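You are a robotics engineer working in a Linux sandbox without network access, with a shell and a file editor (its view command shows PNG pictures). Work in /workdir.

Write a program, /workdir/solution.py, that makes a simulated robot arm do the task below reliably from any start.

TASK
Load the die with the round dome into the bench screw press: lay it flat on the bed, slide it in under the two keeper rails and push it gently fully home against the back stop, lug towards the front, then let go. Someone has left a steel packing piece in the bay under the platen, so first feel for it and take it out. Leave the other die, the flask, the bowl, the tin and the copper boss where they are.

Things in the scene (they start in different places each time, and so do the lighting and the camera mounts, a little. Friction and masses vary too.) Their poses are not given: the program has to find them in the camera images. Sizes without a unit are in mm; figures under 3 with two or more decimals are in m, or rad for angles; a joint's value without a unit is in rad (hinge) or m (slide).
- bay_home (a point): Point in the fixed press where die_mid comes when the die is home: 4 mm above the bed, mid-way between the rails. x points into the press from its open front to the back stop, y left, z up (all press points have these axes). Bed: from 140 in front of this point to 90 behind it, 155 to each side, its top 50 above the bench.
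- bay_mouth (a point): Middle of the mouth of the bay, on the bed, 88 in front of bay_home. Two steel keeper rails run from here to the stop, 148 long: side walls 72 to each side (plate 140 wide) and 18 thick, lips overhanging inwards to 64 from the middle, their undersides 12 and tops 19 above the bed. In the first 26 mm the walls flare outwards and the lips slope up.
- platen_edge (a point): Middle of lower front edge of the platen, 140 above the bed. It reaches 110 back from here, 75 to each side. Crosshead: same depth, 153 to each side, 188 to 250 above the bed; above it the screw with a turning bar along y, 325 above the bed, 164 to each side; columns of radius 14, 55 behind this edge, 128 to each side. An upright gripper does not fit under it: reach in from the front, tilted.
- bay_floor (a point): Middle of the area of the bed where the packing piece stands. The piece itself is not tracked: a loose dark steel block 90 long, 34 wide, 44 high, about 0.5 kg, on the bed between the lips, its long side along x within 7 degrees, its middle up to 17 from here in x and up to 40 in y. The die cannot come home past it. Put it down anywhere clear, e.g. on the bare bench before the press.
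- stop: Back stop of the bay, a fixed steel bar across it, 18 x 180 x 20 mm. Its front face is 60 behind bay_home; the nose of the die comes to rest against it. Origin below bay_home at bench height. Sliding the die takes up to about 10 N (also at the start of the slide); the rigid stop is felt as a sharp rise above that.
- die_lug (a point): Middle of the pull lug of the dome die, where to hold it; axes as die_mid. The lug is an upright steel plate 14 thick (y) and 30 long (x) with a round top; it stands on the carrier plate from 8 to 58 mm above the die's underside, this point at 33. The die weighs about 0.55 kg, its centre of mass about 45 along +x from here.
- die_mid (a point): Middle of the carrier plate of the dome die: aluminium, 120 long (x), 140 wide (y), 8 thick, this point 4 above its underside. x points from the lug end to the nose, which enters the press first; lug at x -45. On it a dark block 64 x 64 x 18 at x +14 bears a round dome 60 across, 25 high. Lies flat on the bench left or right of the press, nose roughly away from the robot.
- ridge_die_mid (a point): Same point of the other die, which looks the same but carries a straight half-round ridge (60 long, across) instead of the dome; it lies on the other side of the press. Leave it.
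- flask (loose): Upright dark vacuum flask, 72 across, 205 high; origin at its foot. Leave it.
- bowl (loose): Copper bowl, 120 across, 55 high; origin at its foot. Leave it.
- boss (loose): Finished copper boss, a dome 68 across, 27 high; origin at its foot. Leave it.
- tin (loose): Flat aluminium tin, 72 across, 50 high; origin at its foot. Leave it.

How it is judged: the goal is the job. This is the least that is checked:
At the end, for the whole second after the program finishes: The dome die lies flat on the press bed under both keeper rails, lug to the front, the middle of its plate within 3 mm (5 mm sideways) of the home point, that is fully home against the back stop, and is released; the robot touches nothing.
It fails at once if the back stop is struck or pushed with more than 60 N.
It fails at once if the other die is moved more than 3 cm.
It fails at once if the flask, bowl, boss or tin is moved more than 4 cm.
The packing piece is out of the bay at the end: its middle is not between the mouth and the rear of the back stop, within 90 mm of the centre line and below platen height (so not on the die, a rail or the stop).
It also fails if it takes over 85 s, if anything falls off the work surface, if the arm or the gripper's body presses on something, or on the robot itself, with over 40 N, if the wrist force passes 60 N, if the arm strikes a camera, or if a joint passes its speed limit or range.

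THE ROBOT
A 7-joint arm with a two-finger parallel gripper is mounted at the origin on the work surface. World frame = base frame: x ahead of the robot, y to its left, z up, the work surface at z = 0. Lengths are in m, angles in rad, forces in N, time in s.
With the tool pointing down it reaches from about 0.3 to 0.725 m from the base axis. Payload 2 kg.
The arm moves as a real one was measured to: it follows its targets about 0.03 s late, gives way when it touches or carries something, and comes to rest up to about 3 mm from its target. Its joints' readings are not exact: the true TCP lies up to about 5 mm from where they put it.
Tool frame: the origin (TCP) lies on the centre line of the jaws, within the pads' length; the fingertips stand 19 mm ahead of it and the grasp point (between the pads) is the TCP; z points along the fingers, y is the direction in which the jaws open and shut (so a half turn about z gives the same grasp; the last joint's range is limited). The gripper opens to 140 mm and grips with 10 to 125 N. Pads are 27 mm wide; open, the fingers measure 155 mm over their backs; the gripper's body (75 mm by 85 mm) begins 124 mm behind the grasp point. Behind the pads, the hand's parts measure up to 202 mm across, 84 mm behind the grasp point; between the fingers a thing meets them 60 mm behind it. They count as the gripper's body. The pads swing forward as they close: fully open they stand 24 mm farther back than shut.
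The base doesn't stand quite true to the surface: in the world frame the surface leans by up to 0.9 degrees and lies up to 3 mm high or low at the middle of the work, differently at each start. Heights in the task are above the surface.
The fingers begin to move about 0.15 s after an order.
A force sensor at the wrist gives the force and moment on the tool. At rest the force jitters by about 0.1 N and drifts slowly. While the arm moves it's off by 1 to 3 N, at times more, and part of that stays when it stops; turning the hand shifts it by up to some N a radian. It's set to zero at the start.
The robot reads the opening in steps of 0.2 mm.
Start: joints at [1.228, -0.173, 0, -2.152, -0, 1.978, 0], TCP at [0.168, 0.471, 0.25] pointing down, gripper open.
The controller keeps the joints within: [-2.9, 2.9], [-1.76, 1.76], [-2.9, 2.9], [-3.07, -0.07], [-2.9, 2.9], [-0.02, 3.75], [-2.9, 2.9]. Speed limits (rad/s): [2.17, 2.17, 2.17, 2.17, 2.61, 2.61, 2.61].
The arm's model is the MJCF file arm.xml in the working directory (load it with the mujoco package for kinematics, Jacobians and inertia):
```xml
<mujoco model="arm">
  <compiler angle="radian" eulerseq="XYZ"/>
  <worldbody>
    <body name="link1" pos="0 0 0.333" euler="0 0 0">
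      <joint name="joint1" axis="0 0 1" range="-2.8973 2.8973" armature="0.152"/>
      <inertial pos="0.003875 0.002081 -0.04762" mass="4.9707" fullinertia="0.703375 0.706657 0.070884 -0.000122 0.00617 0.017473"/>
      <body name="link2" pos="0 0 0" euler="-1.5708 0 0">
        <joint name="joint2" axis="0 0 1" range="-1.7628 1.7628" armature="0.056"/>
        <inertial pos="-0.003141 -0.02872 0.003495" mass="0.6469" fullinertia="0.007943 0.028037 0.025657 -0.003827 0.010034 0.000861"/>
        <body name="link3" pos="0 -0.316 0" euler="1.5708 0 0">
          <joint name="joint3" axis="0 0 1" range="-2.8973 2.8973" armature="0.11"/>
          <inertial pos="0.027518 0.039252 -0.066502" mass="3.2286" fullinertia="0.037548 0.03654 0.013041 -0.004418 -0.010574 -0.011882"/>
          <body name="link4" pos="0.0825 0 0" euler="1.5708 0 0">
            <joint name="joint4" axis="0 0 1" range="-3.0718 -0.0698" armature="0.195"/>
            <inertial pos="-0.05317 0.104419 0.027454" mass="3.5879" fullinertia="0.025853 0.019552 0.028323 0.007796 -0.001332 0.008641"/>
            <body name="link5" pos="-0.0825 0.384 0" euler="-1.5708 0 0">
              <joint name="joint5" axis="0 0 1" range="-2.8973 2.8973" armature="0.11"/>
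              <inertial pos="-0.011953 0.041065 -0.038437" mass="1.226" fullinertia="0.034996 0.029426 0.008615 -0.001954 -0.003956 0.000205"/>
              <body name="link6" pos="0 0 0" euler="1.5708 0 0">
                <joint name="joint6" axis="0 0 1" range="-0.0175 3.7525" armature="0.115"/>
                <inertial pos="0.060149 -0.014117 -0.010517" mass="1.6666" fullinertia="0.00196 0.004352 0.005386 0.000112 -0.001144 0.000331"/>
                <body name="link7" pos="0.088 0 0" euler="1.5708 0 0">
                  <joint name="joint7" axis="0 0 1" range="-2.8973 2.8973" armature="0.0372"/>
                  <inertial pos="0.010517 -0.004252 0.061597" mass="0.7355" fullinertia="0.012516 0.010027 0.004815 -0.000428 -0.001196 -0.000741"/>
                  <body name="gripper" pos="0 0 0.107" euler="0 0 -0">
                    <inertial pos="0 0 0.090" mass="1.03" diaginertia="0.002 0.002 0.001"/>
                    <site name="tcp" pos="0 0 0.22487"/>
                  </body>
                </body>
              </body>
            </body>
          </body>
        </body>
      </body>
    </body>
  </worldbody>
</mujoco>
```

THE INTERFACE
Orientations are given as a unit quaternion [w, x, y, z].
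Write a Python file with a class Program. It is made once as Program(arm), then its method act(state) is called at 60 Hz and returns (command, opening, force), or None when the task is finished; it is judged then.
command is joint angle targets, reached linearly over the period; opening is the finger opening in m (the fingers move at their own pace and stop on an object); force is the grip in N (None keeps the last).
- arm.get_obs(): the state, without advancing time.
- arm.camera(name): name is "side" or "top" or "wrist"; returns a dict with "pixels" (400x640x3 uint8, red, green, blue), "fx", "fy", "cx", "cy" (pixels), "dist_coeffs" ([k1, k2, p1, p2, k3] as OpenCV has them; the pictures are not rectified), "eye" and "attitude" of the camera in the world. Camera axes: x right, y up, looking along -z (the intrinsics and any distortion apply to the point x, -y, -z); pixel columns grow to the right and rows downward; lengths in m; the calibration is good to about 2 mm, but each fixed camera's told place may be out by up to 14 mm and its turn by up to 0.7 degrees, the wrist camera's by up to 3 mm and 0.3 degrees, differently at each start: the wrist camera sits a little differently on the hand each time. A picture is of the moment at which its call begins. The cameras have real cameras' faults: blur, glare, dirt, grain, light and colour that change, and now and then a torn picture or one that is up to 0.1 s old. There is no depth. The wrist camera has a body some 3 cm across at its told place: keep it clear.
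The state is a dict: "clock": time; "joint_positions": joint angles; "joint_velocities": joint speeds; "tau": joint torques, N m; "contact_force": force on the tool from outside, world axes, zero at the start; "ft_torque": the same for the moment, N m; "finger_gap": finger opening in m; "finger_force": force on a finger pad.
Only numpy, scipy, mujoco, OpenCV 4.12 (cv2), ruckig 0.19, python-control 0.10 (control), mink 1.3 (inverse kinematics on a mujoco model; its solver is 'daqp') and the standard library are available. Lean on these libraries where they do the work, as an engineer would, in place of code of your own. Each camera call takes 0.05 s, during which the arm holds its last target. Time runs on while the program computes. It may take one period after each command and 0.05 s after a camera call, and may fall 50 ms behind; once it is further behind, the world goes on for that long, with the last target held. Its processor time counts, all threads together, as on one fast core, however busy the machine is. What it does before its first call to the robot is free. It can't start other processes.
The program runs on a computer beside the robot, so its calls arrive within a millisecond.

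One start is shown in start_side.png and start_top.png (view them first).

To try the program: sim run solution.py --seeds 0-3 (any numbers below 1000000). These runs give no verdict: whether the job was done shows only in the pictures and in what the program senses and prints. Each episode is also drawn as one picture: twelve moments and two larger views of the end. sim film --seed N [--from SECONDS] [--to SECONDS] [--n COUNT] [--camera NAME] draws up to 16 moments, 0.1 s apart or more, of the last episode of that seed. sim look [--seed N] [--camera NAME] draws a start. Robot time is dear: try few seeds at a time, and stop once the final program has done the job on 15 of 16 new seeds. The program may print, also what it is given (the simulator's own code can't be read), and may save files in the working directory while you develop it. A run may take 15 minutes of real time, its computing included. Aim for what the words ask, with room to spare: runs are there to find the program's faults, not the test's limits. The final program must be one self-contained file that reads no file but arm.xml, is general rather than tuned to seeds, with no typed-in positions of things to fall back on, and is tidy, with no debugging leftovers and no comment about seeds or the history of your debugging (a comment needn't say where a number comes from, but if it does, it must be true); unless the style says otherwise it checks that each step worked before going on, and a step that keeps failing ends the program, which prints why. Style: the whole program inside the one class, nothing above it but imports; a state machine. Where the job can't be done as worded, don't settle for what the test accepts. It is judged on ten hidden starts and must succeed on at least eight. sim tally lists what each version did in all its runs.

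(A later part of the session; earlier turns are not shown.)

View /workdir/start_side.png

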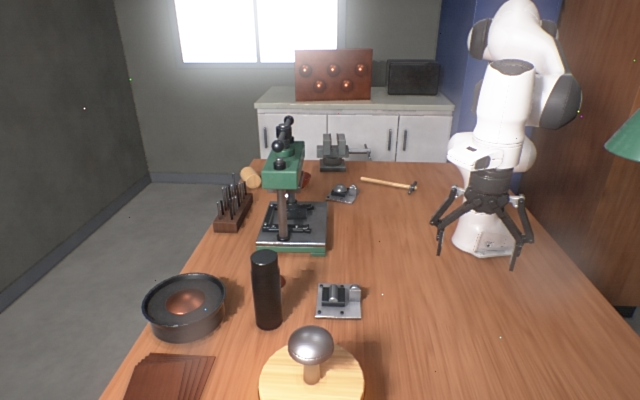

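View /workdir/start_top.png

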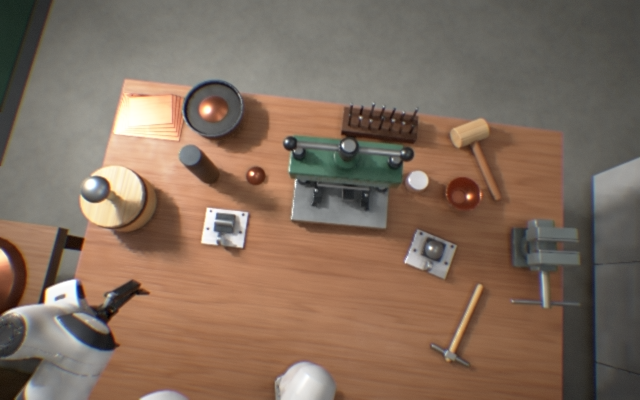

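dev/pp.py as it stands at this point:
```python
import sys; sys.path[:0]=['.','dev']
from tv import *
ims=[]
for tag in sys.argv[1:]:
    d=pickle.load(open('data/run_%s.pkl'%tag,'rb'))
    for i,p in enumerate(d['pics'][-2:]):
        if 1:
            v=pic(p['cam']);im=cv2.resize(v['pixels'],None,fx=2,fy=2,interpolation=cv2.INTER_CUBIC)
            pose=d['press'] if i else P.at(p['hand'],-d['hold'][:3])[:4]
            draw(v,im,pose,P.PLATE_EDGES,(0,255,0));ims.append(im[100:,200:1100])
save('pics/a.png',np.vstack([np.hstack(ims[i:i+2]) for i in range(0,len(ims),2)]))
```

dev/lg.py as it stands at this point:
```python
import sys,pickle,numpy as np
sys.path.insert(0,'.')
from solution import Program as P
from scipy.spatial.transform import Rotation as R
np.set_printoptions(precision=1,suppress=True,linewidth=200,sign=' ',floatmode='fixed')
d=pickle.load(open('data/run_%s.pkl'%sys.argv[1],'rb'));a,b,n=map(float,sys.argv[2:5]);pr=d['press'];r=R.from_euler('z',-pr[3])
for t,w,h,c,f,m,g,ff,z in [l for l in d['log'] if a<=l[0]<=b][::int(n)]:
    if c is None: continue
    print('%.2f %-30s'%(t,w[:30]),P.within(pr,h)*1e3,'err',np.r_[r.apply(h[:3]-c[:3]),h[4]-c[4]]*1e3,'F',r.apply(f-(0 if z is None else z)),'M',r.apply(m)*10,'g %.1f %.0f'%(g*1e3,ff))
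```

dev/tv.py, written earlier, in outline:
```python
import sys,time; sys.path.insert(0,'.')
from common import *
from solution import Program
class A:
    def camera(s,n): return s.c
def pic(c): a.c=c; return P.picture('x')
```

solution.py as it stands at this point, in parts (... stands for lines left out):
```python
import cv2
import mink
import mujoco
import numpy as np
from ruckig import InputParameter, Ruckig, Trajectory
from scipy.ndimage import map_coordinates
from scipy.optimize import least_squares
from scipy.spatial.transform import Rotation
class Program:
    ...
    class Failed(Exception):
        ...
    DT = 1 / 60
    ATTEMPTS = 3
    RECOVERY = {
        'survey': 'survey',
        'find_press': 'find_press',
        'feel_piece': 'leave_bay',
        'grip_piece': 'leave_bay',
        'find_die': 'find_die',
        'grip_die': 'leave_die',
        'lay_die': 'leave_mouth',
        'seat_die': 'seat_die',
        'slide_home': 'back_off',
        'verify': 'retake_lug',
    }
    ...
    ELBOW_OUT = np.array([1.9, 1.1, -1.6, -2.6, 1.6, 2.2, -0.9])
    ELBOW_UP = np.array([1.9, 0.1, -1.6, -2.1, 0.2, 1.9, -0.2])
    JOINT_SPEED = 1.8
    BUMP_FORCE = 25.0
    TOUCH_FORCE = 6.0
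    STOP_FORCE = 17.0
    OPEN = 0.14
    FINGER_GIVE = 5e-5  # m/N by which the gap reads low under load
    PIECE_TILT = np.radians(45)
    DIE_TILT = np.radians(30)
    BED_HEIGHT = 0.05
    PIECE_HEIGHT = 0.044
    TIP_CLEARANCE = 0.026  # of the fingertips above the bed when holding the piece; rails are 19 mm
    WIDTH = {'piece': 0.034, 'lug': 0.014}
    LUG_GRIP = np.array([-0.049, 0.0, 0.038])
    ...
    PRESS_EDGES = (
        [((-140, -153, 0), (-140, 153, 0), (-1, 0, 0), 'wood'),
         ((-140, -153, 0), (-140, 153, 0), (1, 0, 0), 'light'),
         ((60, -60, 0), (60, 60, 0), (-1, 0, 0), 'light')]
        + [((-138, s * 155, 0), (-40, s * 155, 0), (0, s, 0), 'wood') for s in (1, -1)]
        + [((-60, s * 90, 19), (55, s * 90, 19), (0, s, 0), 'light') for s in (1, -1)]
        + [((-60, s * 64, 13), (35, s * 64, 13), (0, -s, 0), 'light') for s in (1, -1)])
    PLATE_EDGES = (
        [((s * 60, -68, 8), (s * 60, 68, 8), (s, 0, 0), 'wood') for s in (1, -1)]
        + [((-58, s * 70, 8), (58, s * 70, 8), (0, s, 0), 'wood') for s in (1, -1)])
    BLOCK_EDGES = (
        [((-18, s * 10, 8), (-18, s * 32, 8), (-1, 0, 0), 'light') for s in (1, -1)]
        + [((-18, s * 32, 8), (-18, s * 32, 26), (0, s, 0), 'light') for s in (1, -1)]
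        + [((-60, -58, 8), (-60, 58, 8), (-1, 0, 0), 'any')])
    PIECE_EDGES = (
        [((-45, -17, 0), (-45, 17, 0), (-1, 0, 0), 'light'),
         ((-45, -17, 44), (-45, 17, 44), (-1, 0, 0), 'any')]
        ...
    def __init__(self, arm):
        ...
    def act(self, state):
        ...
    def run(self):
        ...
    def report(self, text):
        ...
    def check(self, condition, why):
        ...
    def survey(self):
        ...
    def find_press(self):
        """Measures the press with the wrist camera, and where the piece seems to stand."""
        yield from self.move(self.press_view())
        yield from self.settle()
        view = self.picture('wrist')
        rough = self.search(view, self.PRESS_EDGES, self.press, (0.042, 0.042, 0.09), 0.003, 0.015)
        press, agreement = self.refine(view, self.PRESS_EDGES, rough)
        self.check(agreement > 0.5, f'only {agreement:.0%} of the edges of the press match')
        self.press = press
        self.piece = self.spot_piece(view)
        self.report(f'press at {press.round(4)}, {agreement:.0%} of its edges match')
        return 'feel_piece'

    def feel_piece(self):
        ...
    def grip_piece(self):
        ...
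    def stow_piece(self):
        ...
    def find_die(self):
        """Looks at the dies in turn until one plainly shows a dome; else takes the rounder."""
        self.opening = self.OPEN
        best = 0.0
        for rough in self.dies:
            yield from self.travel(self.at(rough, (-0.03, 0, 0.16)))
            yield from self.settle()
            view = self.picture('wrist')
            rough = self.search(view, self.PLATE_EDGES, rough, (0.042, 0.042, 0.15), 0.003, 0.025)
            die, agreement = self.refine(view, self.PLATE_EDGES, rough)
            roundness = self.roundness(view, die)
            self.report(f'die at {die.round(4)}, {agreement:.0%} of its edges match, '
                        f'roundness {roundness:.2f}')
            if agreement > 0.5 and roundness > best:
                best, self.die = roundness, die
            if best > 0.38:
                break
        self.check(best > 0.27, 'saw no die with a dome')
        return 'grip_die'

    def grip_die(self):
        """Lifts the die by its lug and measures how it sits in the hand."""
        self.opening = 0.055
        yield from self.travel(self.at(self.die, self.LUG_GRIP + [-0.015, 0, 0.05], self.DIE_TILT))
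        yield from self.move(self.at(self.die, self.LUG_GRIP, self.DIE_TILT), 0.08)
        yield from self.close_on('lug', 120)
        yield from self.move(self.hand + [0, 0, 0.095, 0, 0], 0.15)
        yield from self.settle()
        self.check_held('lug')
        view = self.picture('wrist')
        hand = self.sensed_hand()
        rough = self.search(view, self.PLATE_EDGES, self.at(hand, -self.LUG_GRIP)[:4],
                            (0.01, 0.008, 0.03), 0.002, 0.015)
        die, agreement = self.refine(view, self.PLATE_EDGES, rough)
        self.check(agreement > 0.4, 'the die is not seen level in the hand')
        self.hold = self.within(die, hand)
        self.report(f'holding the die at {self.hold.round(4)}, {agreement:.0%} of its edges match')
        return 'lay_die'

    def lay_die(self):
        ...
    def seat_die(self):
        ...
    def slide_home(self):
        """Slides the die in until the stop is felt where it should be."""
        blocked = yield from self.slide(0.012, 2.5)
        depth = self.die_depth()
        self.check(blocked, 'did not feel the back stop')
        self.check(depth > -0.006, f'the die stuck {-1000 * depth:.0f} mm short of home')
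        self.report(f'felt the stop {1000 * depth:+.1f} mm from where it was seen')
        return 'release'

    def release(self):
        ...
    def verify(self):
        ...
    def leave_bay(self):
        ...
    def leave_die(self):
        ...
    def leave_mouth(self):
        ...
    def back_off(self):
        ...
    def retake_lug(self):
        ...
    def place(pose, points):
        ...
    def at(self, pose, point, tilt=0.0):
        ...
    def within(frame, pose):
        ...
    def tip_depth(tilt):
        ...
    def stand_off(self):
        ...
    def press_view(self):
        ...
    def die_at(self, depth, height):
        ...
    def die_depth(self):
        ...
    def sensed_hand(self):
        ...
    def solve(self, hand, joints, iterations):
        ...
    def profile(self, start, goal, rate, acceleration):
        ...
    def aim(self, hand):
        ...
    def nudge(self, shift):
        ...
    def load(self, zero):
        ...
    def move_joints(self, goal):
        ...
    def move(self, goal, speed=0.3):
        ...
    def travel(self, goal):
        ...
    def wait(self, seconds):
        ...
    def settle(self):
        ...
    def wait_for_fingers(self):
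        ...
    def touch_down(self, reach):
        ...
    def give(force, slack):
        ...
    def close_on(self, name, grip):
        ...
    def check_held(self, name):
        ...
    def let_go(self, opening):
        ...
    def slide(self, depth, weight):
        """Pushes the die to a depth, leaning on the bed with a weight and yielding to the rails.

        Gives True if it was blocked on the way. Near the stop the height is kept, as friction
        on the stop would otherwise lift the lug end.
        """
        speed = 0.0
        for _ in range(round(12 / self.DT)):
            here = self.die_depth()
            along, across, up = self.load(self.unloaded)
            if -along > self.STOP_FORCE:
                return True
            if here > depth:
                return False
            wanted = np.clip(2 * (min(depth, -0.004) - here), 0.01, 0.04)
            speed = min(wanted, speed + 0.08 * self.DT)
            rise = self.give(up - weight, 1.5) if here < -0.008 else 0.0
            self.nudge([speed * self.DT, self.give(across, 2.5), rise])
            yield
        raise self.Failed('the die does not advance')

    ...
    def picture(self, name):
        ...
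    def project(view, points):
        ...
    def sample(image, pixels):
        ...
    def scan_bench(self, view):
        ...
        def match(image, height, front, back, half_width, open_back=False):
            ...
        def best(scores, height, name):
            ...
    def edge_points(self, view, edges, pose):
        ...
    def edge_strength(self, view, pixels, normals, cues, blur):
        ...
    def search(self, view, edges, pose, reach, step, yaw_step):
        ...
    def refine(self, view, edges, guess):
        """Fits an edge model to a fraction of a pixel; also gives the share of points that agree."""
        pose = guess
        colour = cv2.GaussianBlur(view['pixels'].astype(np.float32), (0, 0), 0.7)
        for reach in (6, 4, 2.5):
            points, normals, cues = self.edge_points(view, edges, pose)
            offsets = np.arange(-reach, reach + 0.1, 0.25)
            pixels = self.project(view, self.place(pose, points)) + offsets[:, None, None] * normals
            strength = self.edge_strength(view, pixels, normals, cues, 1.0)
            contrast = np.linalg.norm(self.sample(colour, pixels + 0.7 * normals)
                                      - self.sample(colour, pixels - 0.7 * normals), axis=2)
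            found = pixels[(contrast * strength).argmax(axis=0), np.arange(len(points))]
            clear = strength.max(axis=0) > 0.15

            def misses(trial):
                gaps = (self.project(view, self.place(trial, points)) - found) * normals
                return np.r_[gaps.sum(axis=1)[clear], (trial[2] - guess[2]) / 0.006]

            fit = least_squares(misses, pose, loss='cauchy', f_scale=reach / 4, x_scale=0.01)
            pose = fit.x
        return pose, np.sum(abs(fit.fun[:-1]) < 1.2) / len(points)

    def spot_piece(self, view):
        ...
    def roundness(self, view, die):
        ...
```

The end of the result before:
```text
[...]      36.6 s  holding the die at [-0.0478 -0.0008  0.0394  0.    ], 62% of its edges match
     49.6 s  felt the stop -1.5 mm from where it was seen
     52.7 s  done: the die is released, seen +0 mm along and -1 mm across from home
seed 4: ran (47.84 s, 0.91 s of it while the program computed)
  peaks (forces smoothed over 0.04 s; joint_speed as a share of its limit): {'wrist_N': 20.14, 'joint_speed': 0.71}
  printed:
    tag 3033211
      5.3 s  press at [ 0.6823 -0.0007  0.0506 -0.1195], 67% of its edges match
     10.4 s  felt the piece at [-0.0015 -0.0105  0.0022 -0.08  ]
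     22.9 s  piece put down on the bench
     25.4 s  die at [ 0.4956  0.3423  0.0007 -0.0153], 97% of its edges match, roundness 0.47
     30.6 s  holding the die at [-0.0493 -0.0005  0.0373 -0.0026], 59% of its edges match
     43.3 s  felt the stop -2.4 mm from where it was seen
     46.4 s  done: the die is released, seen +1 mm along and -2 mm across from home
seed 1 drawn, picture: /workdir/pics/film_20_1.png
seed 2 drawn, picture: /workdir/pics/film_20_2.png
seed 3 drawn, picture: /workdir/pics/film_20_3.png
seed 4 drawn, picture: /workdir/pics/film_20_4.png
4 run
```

```bash
cd /workdir; python dev/pp.py 3052623 3042830 3005105 3033211
cat > dev/fs.py <<'E'
import sys,pickle,numpy as np,itertools
from scipy.spatial.transform import Rotation as R
np.set_printoptions(precision=1,suppress=True,linewidth=200)
for tag in sys.argv[1:]:
    d=pickle.load(open('data/run_%s.pkl'%tag,'rb'));r=R.from_euler('z',-d['press'][3]);print(tag)
    for w,g in itertools.groupby(d['log'],lambda l:'/'.join(l[1].split('/')[:2])):
        g=list(g);F=r.apply(np.array([l[4] for l in g]));F-=F[0]
        if abs(F).max()>3.5: print('  %5.1f %-24s'%(g[0][0],w),F.min(0),F.max(0))
E
python dev/fs.py 3052623 3042830 3005105 3033211; python dev/lg.py 3052623 42.6 45.2 6
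```

View /workdir/pics/a.png

```text
3052623
    0.1 survey/move_joints       [-6.4 -2.2 -1.8] [1.4 1.5 1.5]
    8.1 feel_piece/touch_down    [-2.6 -0.1 -0.3] [0.1 1.  6.1]
   10.1 feel_piece/move          [-0.2 -1.1 -7.7] [3.  0.2 0. ]
   12.3 grip_piece/close_on      [-2.  -1.2 -2.5] [4.4 4.5 3.4]
   13.8 grip_piece/move          [-1.  -0.8 -8.3] [2.3 0.5 0. ]
   15.3 stow_piece/move          [-1.9 -1.5 -1.3] [0.8 8.9 3.4]
   20.3 stow_piece/touch_down    [-0.9 -0.2 -0.3] [0.8 1.2 6.7]
   22.4 stow_piece/let_go        [-0.3 -1.  -4.2] [1.4 0.2 0.1]
   23.7 find_die/travel          [-1.8 -7.9 -0.4] [3.  0.9 4. ]
   28.6 grip_die/close_on        [-0.4 -0.5 -4.9] [8.5 3.7 0.3]
   29.9 grip_die/move            [-2.  -1.2 -9. ] [0.2 0.  0.2]
   34.0 lay_die/touch_down       [-1.3  0.  -0.3] [0.3 0.9 6.2]
   37.8 seat_die/let_go          [-0.2 -0.1 -3.7] [1.5 0.5 0.2]
   39.7 slide_home/slide         [-17.2  -0.7  -0.7] [0.1 2.9 9.8]
   44.1 release                  [ 0.  -1.6 -7.4] [12.1  0.1  0. ]
   44.6 release/let_go           [ 0.  -1.8 -3.6] [6.2 0.  0. ]
3042830
    8.2 feel_piece/touch_down    [-2.2  0.  -0.2] [0.5 1.1 6.2]
   10.3 feel_piece/move          [-0.2 -0.6 -7.8] [3.  0.4 0.1]
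   12.6 grip_piece/close_on      [-1.7 -2.4 -1.7] [1.1 1.5 5.5]
   14.0 grip_piece/move          [-1.5 -0.3 -7.8] [2.2 1.4 0.1]
   19.9 stow_piece/touch_down    [-0.7 -0.6 -0.5] [0.5 0.3 6.6]
   32.7 grip_die/close_on        [-0.9 -5.4 -0.7] [1.6 0.3 1.5]
   34.0 grip_die/move            [-0.8 -0.2 -9.9] [1.5 2.  0. ]
   38.2 lay_die/touch_down       [-1.6 -0.5 -0.2] [0.  0.4 6.3]
   44.0 slide_home/slide         [-17.   -0.3  -0.9] [ 0.4  1.8 11. ]
   48.5 release                  [ 0.  -0.6 -7.2] [11.7  0.4  0. ]
   49.0 release/let_go           [ 0.  -0.9 -6.1] [5.7 0.4 0. ]
3005105
    0.1 survey/move_joints       [-1.9 -4.1 -2.5] [2.3 1.4 1.3]
    8.3 feel_piece/touch_down    [-2.7 -0.1 -0.5] [0.3 1.  5.9]
   10.3 feel_piece/move          [-0.1 -1.4 -7.6] [3.1 0.6 0.2]
   12.7 grip_piece/close_on      [-5.8 -2.  -2.7] [2.7 2.  5.3]
   14.1 grip_piece/move          [-1.4 -1.1 -7. ] [1.7 0.9 0.1]
   15.6 stow_piece/move          [-2.  -3.7 -1.8] [1.2 0.  3.4]
   20.5 stow_piece/touch_down    [-0.9 -0.2 -0.4] [0.7 0.8 6.1]
   33.8 grip_die/close_on        [-4.4 -1.7 -2.1] [3.4 1.7 7.2]
   35.0 grip_die/move            [ -0.   -0.9 -10.8] [2.4 0.3 0.1]
   39.1 lay_die/touch_down       [-1.4 -0.4 -0.8] [0.3 0.7 5.9]
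   43.3 seat_die/let_go          [-0.4 -0.1 -3.8] [1.6 0.3 0. ]
   45.2 slide_home/slide         [-16.6  -0.6  -0.4] [ 0.   3.1 13. ]
   49.6 release                  [ 0.  -1.6 -7.3] [11.5  0.1  0. ]
   50.1 release/let_go           [ 0.  -2.3 -7.3] [5.7 0.1 0. ]
3033211
    0.1 survey/move_joints       [-1.8 -0.  -1.7] [1.9 6.4 1.9]
    8.2 feel_piece/touch_down    [-2.8  0.  -0.1] [0.2 1.1 6.1]
    9.9 feel_piece/move          [-0.1 -0.7 -7.3] [2.6 0.4 0. ]
   13.6 grip_piece/move          [-1.7 -0.8 -6.2] [1.6 0.7 0.2]
   15.2 stow_piece/move          [ 0.  -1.7 -1.3] [5.6 2.2 3.5]
   19.6 stow_piece/touch_down    [-1.  -0.1 -0.5] [0.7 0.7 6.1]
   21.5 stow_piece/let_go        [-0.2 -0.8 -4.2] [1.6 0.  0.1]
   22.9 find_die/travel          [-3.8 -2.8 -0.7] [0.2 1.1 3.2]
   27.8 grip_die/close_on        [-0.8 -0.2 -2.5] [4.6 1.1 1.1]
   29.1 grip_die/move            [-0.6 -0.9 -8.9] [0.8 0.5 0. ]
   33.2 lay_die/touch_down       [-1.5 -0.2 -0.2] [0.1 0.4 6.4]
   37.1 seat_die/let_go          [-0.1 -0.5 -4.1] [1.5 0.1 0.4]
   39.0 slide_home/slide         [-16.2  -0.1  -0.8] [0.1 2.5 9.6]
   43.3 release                  [ 0.  -0.6 -6.4] [11.5  0.2  0. ]
   43.8 release/let_go           [-0.  -2.6 -4.8] [5.5 0.1 0. ]
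42.60 slide_home/slide               [-60.9  -0.1  38.0  -6.8] err [-2.2  0.2  0.3 -0.3] F [-1.8  0.4  1.0] M [  0.9  12.8   0.4] g 12.1 62
42.70 slide_home/slide               [-59.3  -0.1  38.0  -6.9] err [-2.1  0.2  0.3 -0.3] F [-1.5  0.4  0.9] M [  0.9  12.8   0.3] g 12.1 62
42.80 slide_home/slide               [-57.9  -0.1  38.0  -6.8] err [-1.9  0.2  0.3 -0.3] F [-1.7 -0.0  0.9] M [  1.0  12.8   0.3] g 12.1 62
42.90 slide_home/slide               [-56.8  -0.1  38.0  -6.7] err [-1.8  0.2  0.3 -0.3] F [-1.9  0.3  0.9] M [  0.9  12.8   0.5] g 12.1 62
43.00 slide_home/slide               [-55.9  -0.1  38.0  -6.8] err [-1.9  0.2  0.3 -0.2] F [-1.9  0.1  1.1] M [  1.1  12.8   0.5] g 12.1 62
43.10 slide_home/slide               [-55.0  -0.1  38.0  -6.8] err [-2.0  0.2  0.3 -0.3] F [-2.1  0.3  1.0] M [  1.0  12.8   0.5] g 12.1 62
43.20 slide_home/slide               [-54.0  -0.1  38.0  -6.8] err [-2.0  0.2  0.3 -0.3] F [-1.8  0.5  1.0] M [  1.0  12.8   0.4] g 12.1 62
43.30 slide_home/slide               [-52.9  -0.1  38.0  -6.8] err [-1.9  0.2  0.3 -0.3] F [-1.8  0.6  1.1] M [  1.0  12.8   0.5] g 12.1 62
43.40 slide_home/slide               [-51.9  -0.1  38.0  -6.8] err [-1.9  0.2  0.3 -0.3] F [-2.0  0.2  1.0] M [  1.0  12.8   0.5] g 12.1 62
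43.50 slide_home/slide               [-51.0  -0.2  38.0  -6.7] err [-2.0  0.2  0.3 -0.5] F [-7.7  2.3  6.1] M [  6.8  23.3   3.5] g 12.1 62
43.60 slide_home/slide               [-51.1  -0.2  37.9  -6.6] err [-3.1  0.2  0.3 -1.6] F [-6.0  1.3  4.7] M [  4.4  18.2   2.4] g 12.1 62
43.70 slide_home/slide               [-51.1  -0.2  38.0  -6.6] err [-4.0  0.2  0.3 -2.4] F [-8.6  1.7  6.2] M [  5.8  22.6   3.2] g 12.1 62
43.80 slide_home/slide               [-51.0  -0.2  38.0  -6.5] err [-5.0  0.2  0.3 -3.4] F [-11.1   2.2   7.5] M [  7.5  26.5   4.0] g 12.1 63
43.90 slide_home/slide               [-51.0  -0.2  38.0  -6.5] err [-6.0  0.2  0.3 -4.4] F [-13.2   2.5   8.6] M [  9.0  30.2   4.7] g 12.1 63
44.00 slide_home/slide               [-51.0  -0.2  38.0  -6.6] err [-7.0  0.2  0.4 -5.4] F [-15.4   3.0   9.8] M [  9.9  33.8   5.2] g 12.1 63
44.10 release                        [-50.9  -0.2  38.0  -6.6] err [-7.6  0.1  0.4 -6.6] F [-17.6   3.2  11.0] M [ 10.6  37.4   5.5] g 12.1 63
44.20 release                        [-51.0  -0.2  38.0  -6.6] err [-6.4  0.1  0.4 -7.0] F [-16.3   3.0  10.2] M [  9.9  35.7   5.1] g 12.1 63
44.30 release                        [-51.0  -0.2  38.0  -6.7] err [-5.2  0.0  0.3 -7.1] F [-14.7   3.3   9.4] M [ 10.4  31.7   5.5] g 12.1 63
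44.40 release                        [-51.1  -0.2  38.0  -6.8] err [-4.1 -0.0  0.3 -7.1] F [-12.1   3.2   8.3] M [ 10.0  26.7   5.6] g 12.1 63
44.50 release                        [-51.1  -0.2  37.9  -7.3] err [-2.9  0.0  0.3 -6.8] F [-8.9  2.4  6.2] M [  7.4  21.4   4.6] g 12.1 63
44.60 release                        [-51.1  -0.2  38.0  -8.2] err [-1.7 -0.0  0.3 -5.8] F [-5.5  1.7  3.6] M [  4.9  16.5   3.4] g 12.1 62
44.70 release/let_go/wait_for_finger [-51.1  -0.2  38.0  -8.1] err [-1.7 -0.0  0.3 -5.1] F [-4.6  1.5  2.6] M [  4.5  15.6   3.1] g 12.1 62
44.80 release/let_go/wait_for_finger [-50.9  -0.0  37.9  -8.5] err [-1.5  0.2  0.3 -4.5] F [ 0.6 -0.2  0.5] M [ 0.6  9.5 -0.4] g 18.0 0
44.90 release/let_go/wait_for_finger [-51.0  -0.1  37.3  -8.3] err [-1.6  0.1 -0.4 -4.8] F [-0.1 -0.2 -0.1] M [ 0.5 11.5 -0.3] g 42.9 0
45.00 release/let_go/wait_for_finger [-51.0  -0.2  37.2  -8.3] err [-1.6  0.0 -0.5 -4.9] F [-0.0 -0.2 -0.1] M [ 0.5 11.5 -0.3] g 49.9 0
45.10 release/move                   [-51.0  -0.2  37.2  -8.5] err [-1.5 -0.0 -0.5 -4.9] F [-0.2 -0.2 -0.1] M [ 0.5 11.5 -0.4] g 49.9 0
45.20 release/move                   [-51.0  -0.3  37.2  -8.5] err [ 0.5 -0.1 -2.0 -4.8] F [ 0.0  0.1 -0.2] M [ 0.7 11.4 -0.2] g 49.9 0
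```

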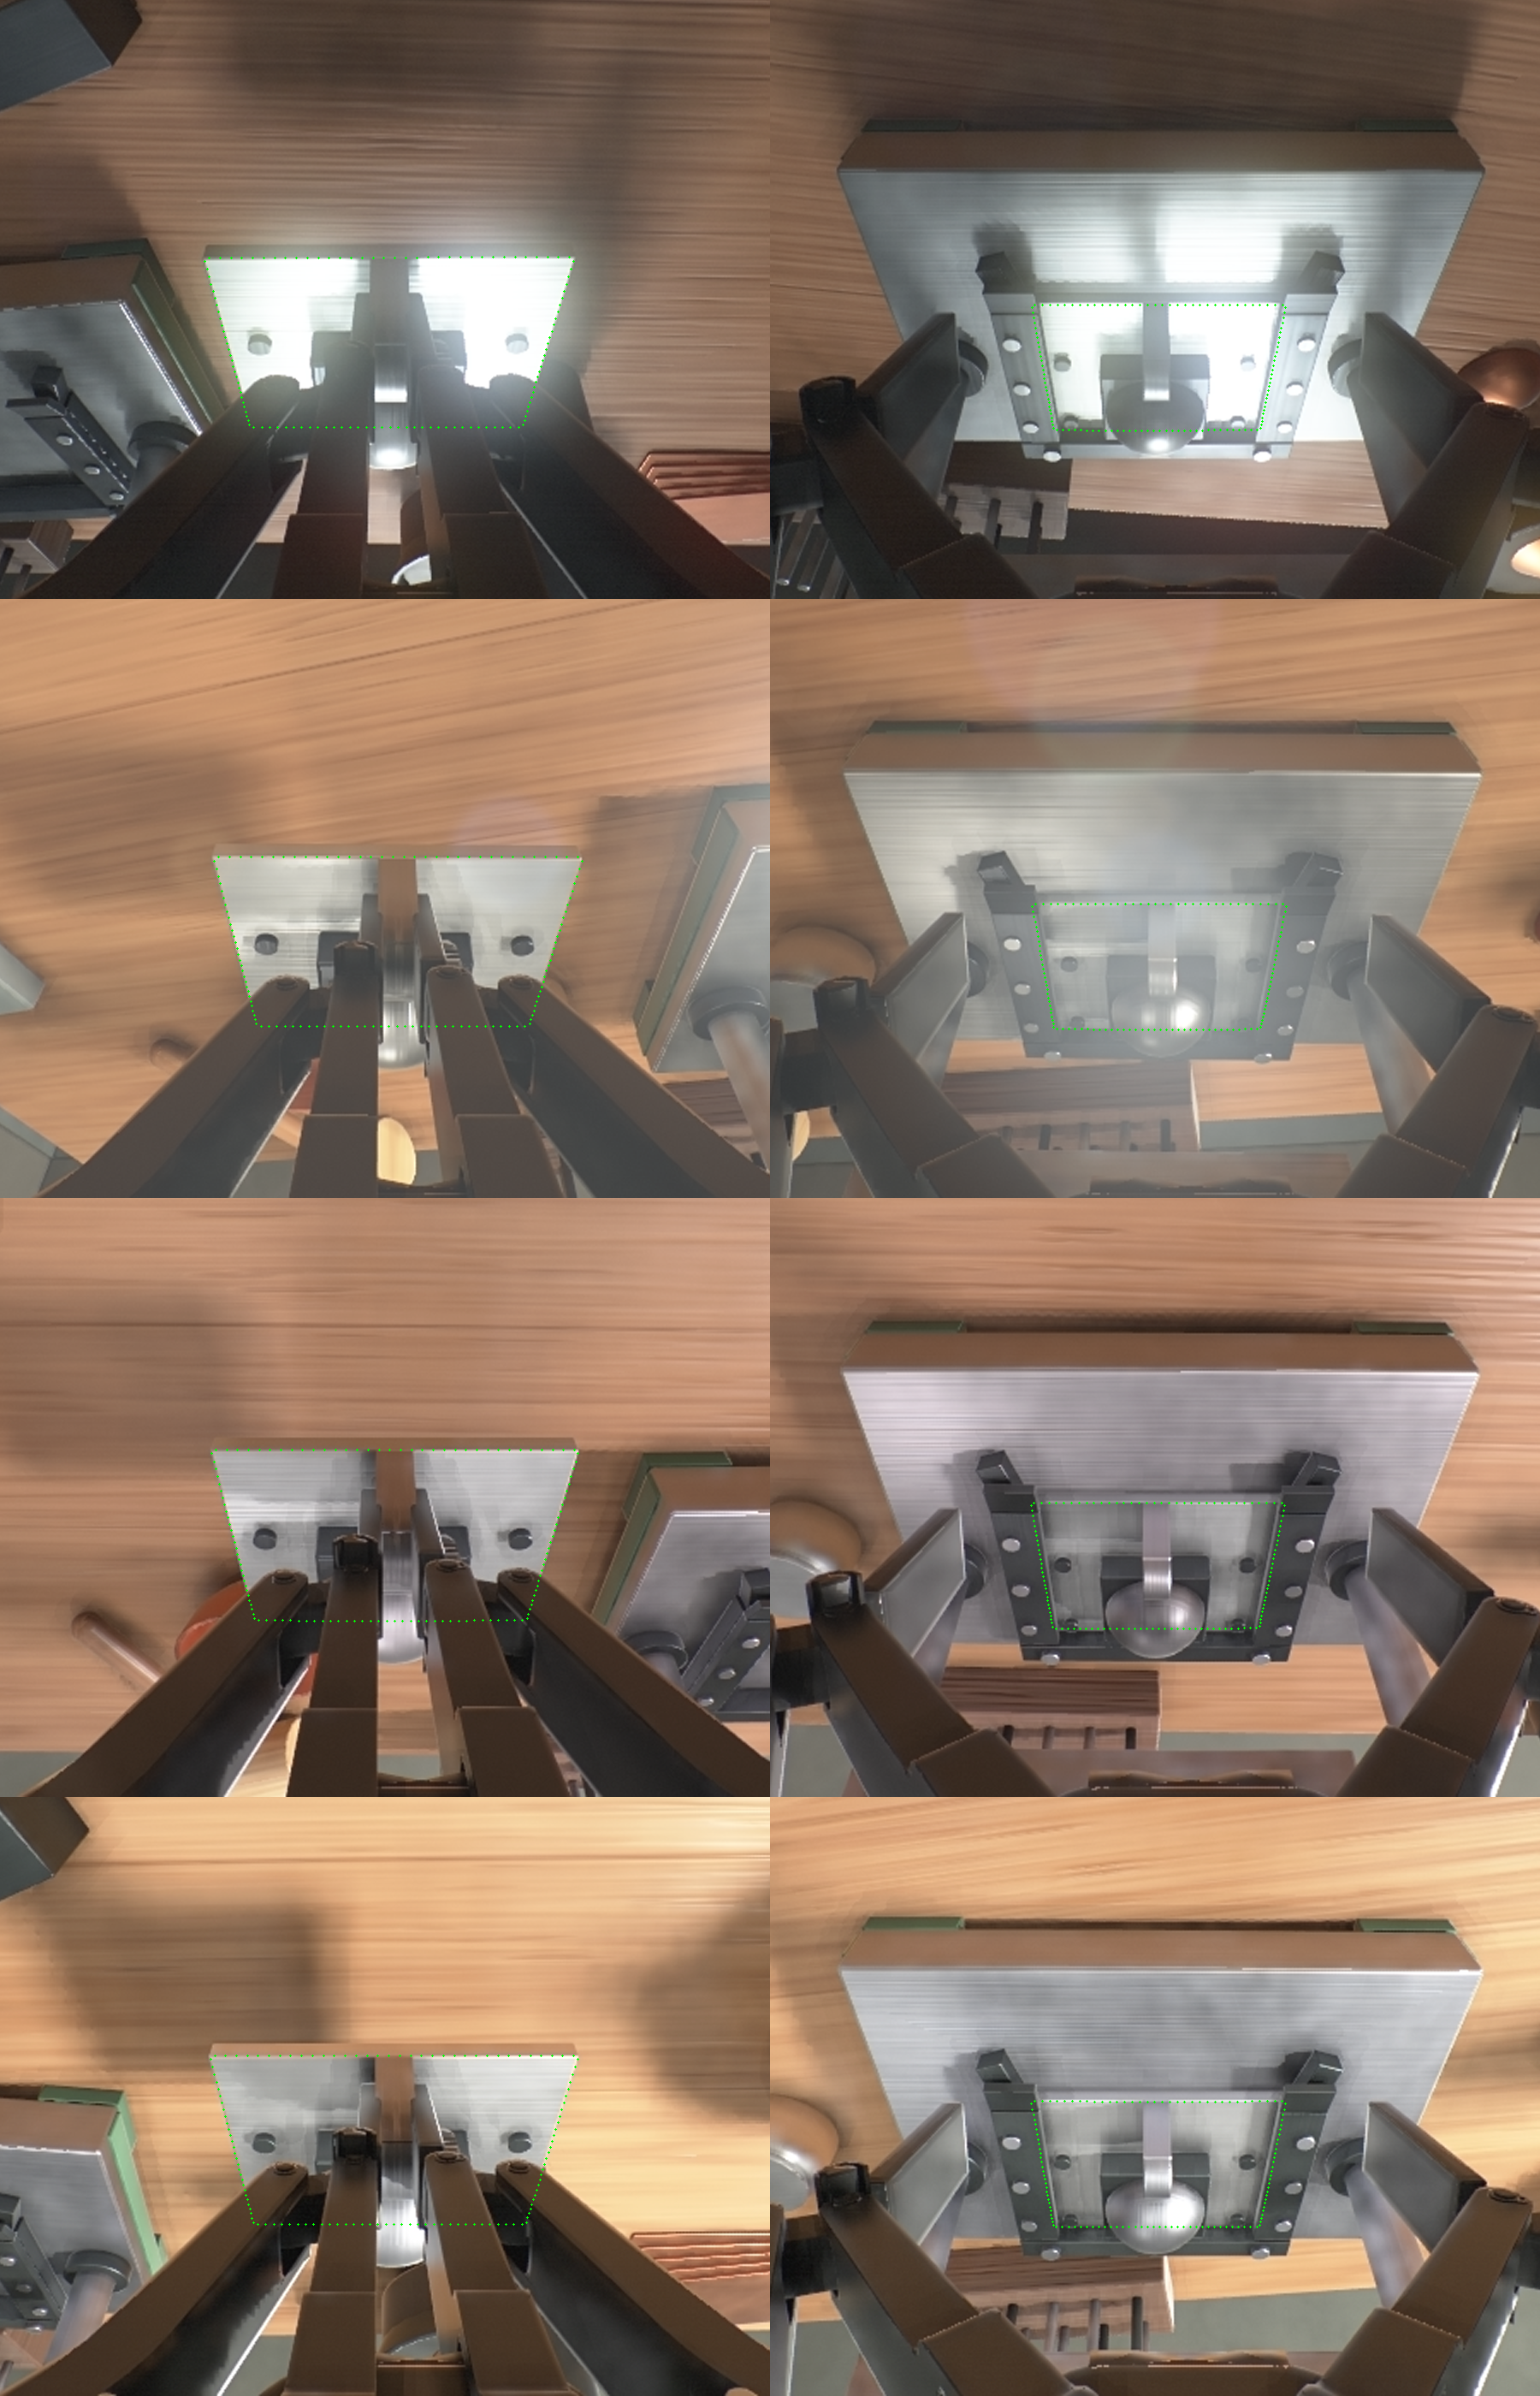

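```bash
cd /workdir; python - <<'E'
s=open('solution.py').read()
def rep(a,b):
    global s
    assert a in s,a
    s=s.replace(a,b)
rep("""    BLOCK_EDGES = (""","""    HELD_EDGES = (
        [((-60, s * 12, 8), (-60, s * 68, 8), (-1, 0, 0), 'wood') for s in (1, -1)]
        + [((-60, s * 12, 8), (-60, s * 68, 8), (1, 0, 0), 'light') for s in (1, -1)]
        + [((-58, s * 70, 8), (20, s * 70, 8), (0, s, 0), 'wood') for s in (1, -1)])
    BLOCK_EDGES = (""")
rep("self.search(view, self.PLATE_EDGES, self.at(hand","self.search(view, self.HELD_EDGES, self.at(hand")
rep("""        die, agreement = self.refine(view, self.PLATE_EDGES, rough)
        self.check(agreement > 0.4""","""        die, agreement = self.refine(view, self.HELD_EDGES, rough)
        self.check(agreement > 0.5""")
rep("(contrast * strength).argmax","(contrast * (strength + 0.3)).argmax")
rep("clear = strength.max(axis=0) > 0.15","clear = (strength.max(axis=0) > 0.15) | (contrast.max(axis=0) > 30)")
rep("depth > -0.006","depth > -0.007");rep("here < -0.008","here < -0.01");rep("x > -4.5","x > -3.5")
rep("self.check(agreement > 0.5, f'only","self.check(agreement > 0.45, f'only")
open('solution.py','w').write(s)
E
cat > dev/tr.py <<'E'
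import sys; sys.path[:0]=['.','dev']
from tv import *
for f in sorted(glob.glob('data/run_*')):
    d=pickle.load(open(f,'rb'));p=d['pics']
    if d['hold'] is None: continue
    pr,dies=P.scan_bench(pic(p[0]['cam']));v=pic(p[1]['cam'])
    q,s=P.refine(v,P.PRESS_EDGES,P.search(v,P.PRESS_EDGES,pr,(.042,.042,.09),.003,.015));print(f,'press',q-d['press'],round(s,2))
    v=pic(p[-2]['cam']);h=p[-2]['hand']
    q,s=P.refine(v,P.HELD_EDGES,P.search(v,P.HELD_EDGES,P.at(h,-P.LUG_GRIP)[:4],(.01,.008,.03),.002,.015));print('   hold',P.within(q,h),d['hold'],round(s,2))
    v=pic(p[-1]['cam'])
    print('   verify, with press shifted by 0, +5, +12 mm:',[round(1e3*P.within(g,P.search(v,P.BLOCK_EDGES,g,(.02,.005,.02),.001,.01))[0]) for g in (P.at(d['press'],(x,0,0))[:4] for x in (0,.005,.012))])
E
python dev/tr.py; python dev/tv.py | cut -c1-120
```

```text
data/run_3005105.pkl press [0. 0. 0. 0.] 0.67
   hold [-0.0479 -0.0008  0.0394 -0.0023] [-0.0478 -0.0008  0.0394  0.    ] 0.99
   verify, with press shifted by 0, +5, +12 mm: [0, -5, -12]
data/run_3033211.pkl press [ 0.     -0.0001  0.0001  0.0003] 0.65
   hold [-0.0493 -0.0005  0.0374 -0.0021] [-0.0493 -0.0005  0.0373 -0.0026] 0.92
   verify, with press shifted by 0, +5, +12 mm: [1, -4, -11]
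data/run_3042830.pkl press [ 0.0001  0.     -0.      0.0002] 0.74
   hold [-0.0493 -0.0021  0.0374  0.0085] [-0.0491 -0.002   0.0373  0.007 ] 0.98
   verify, with press shifted by 0, +5, +12 mm: [0, -5, -12]
data/run_3052623.pkl press [-0.0001  0.      0.0002 -0.0009] 0.79
   hold [-0.0489  0.0014  0.0372 -0.0069] [-0.0485  0.0014  0.0371 -0.0079] 0.94
   verify, with press shifted by 0, +5, +12 mm: [-1, -6, -13]
data/run_3169992.pkl press [-0.0003 -0.0001  0.0004  0.0007] 0.6
   hold [-0.048  -0.0013  0.0382 -0.0008] [-0.0481 -0.0013  0.0382 -0.0012] 1.0
   verify, with press shifted by 0, +5, +12 mm: [4, -1, -8]
data/view_3005105.pkl [ 0.63 -0.03  0.05  0.  ]
   [ 0.6377 -0.0244  0.0507  0.0227] 0.72 [-0.0195 -0.006   0.     -0.1   ] 1.34
   [ 0.6383 -0.0229  0.0482  0.0225] 0.67 [-0.018  -0.0075  0.     -0.1   ] 1.29
   die [0.485  0.305  0.     0.2618] [0.4886 0.3161 0.0006 0.2673] 0.97 round 0.06
   die [ 0.47 -0.34  0.    0.  ] [ 0.4675 -0.3379 -0.0029  0.0035] 0.98 round 0.43
data/view_3033211.pkl [ 0.665   0.      0.05   -0.1571]
   [ 0.6822 -0.0019  0.0517 -0.1208] 0.7 [-0.0015 -0.009   0.     -0.08  ] 1.3
   [ 0.682  -0.0013  0.051  -0.1281] 0.63 [ 0.0015 -0.0105  0.     -0.1   ] 1.34
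   die [0.485 0.34  0.    0.   ] [ 0.496   0.3423  0.0013 -0.0178] 0.98 round 0.46
   die [ 0.455  -0.315   0.     -0.1047] [ 0.4665 -0.3254  0.003  -0.0805] 0.96 round 0.03
data/view_3037275.pkl [ 0.665   0.025   0.05   -0.0524]
   [ 0.6757  0.02    0.0437 -0.0872] 0.68 [-0.018  -0.0075  0.     -0.1   ] 1.43
   [ 0.6727  0.0214  0.049  -0.092 ] 0.68 [-0.0195 -0.009   0.     -0.08  ] 1.3
   die [0.445  0.365  0.     0.1571] [0.4452 0.3706 0.0041 0.1978] 0.97 round 0.06
   die [ 0.46   -0.305   0.     -0.1571] [ 0.4653 -0.3135 -0.0042 -0.1672] 0.97 round 0.53
data/view_3042830.pkl [ 0.655  -0.015   0.05   -0.1571]
   [ 0.6492 -0.019   0.0514 -0.1324] 0.79 [-0.003  0.018  0.    -0.1  ] 1.31
   [ 0.6487 -0.0184  0.0525 -0.1334] 0.7 [-0.003  0.018  0.    -0.1  ] 1.38
   die [0.47   0.355  0.     0.1047] [0.4628 0.3503 0.0026 0.0691] 0.97 round 0.12
   die [ 0.48   -0.325   0.     -0.2094] [ 0.4696 -0.3315 -0.0038 -0.2183] 0.98 round 0.44
data/view_3052623.pkl [0.64   0.055  0.05   0.1571]
   [0.6643 0.0315 0.0495 0.1332] 0.79 [-0.012 -0.006  0.    -0.02 ] 1.28
   [0.6642 0.0315 0.0505 0.1328] 0.73 [-0.012 -0.006  0.    -0.02 ] 1.32
   die [0.465 0.33  0.    0.   ] [0.479  0.3088 0.001  0.0193] 0.97 round 0.57
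   die [ 0.45 -0.3   0.    0.  ] [ 0.4628 -0.3279  0.0018 -0.0328] 0.96 round 0.04
data/view_3169992.pkl [ 0.665  -0.02    0.05   -0.1571]
   [ 0.6671 -0.0218  0.056  -0.1449] 0.75 [0.006  0.0345 0.     0.08  ] 1.33
   [ 0.6713 -0.0247  0.0468 -0.1529] 0.64 [0.0135 0.039  0.     0.08  ] 1.36
   die [ 0.485   0.37    0.     -0.2094] [ 0.4788  0.366   0.0083 -0.1981] 0.96 round 0.05
   die [ 0.495  -0.365   0.     -0.3142] [ 0.4945 -0.3709  0.0026 -0.3023] 0.98 round 0.45
```

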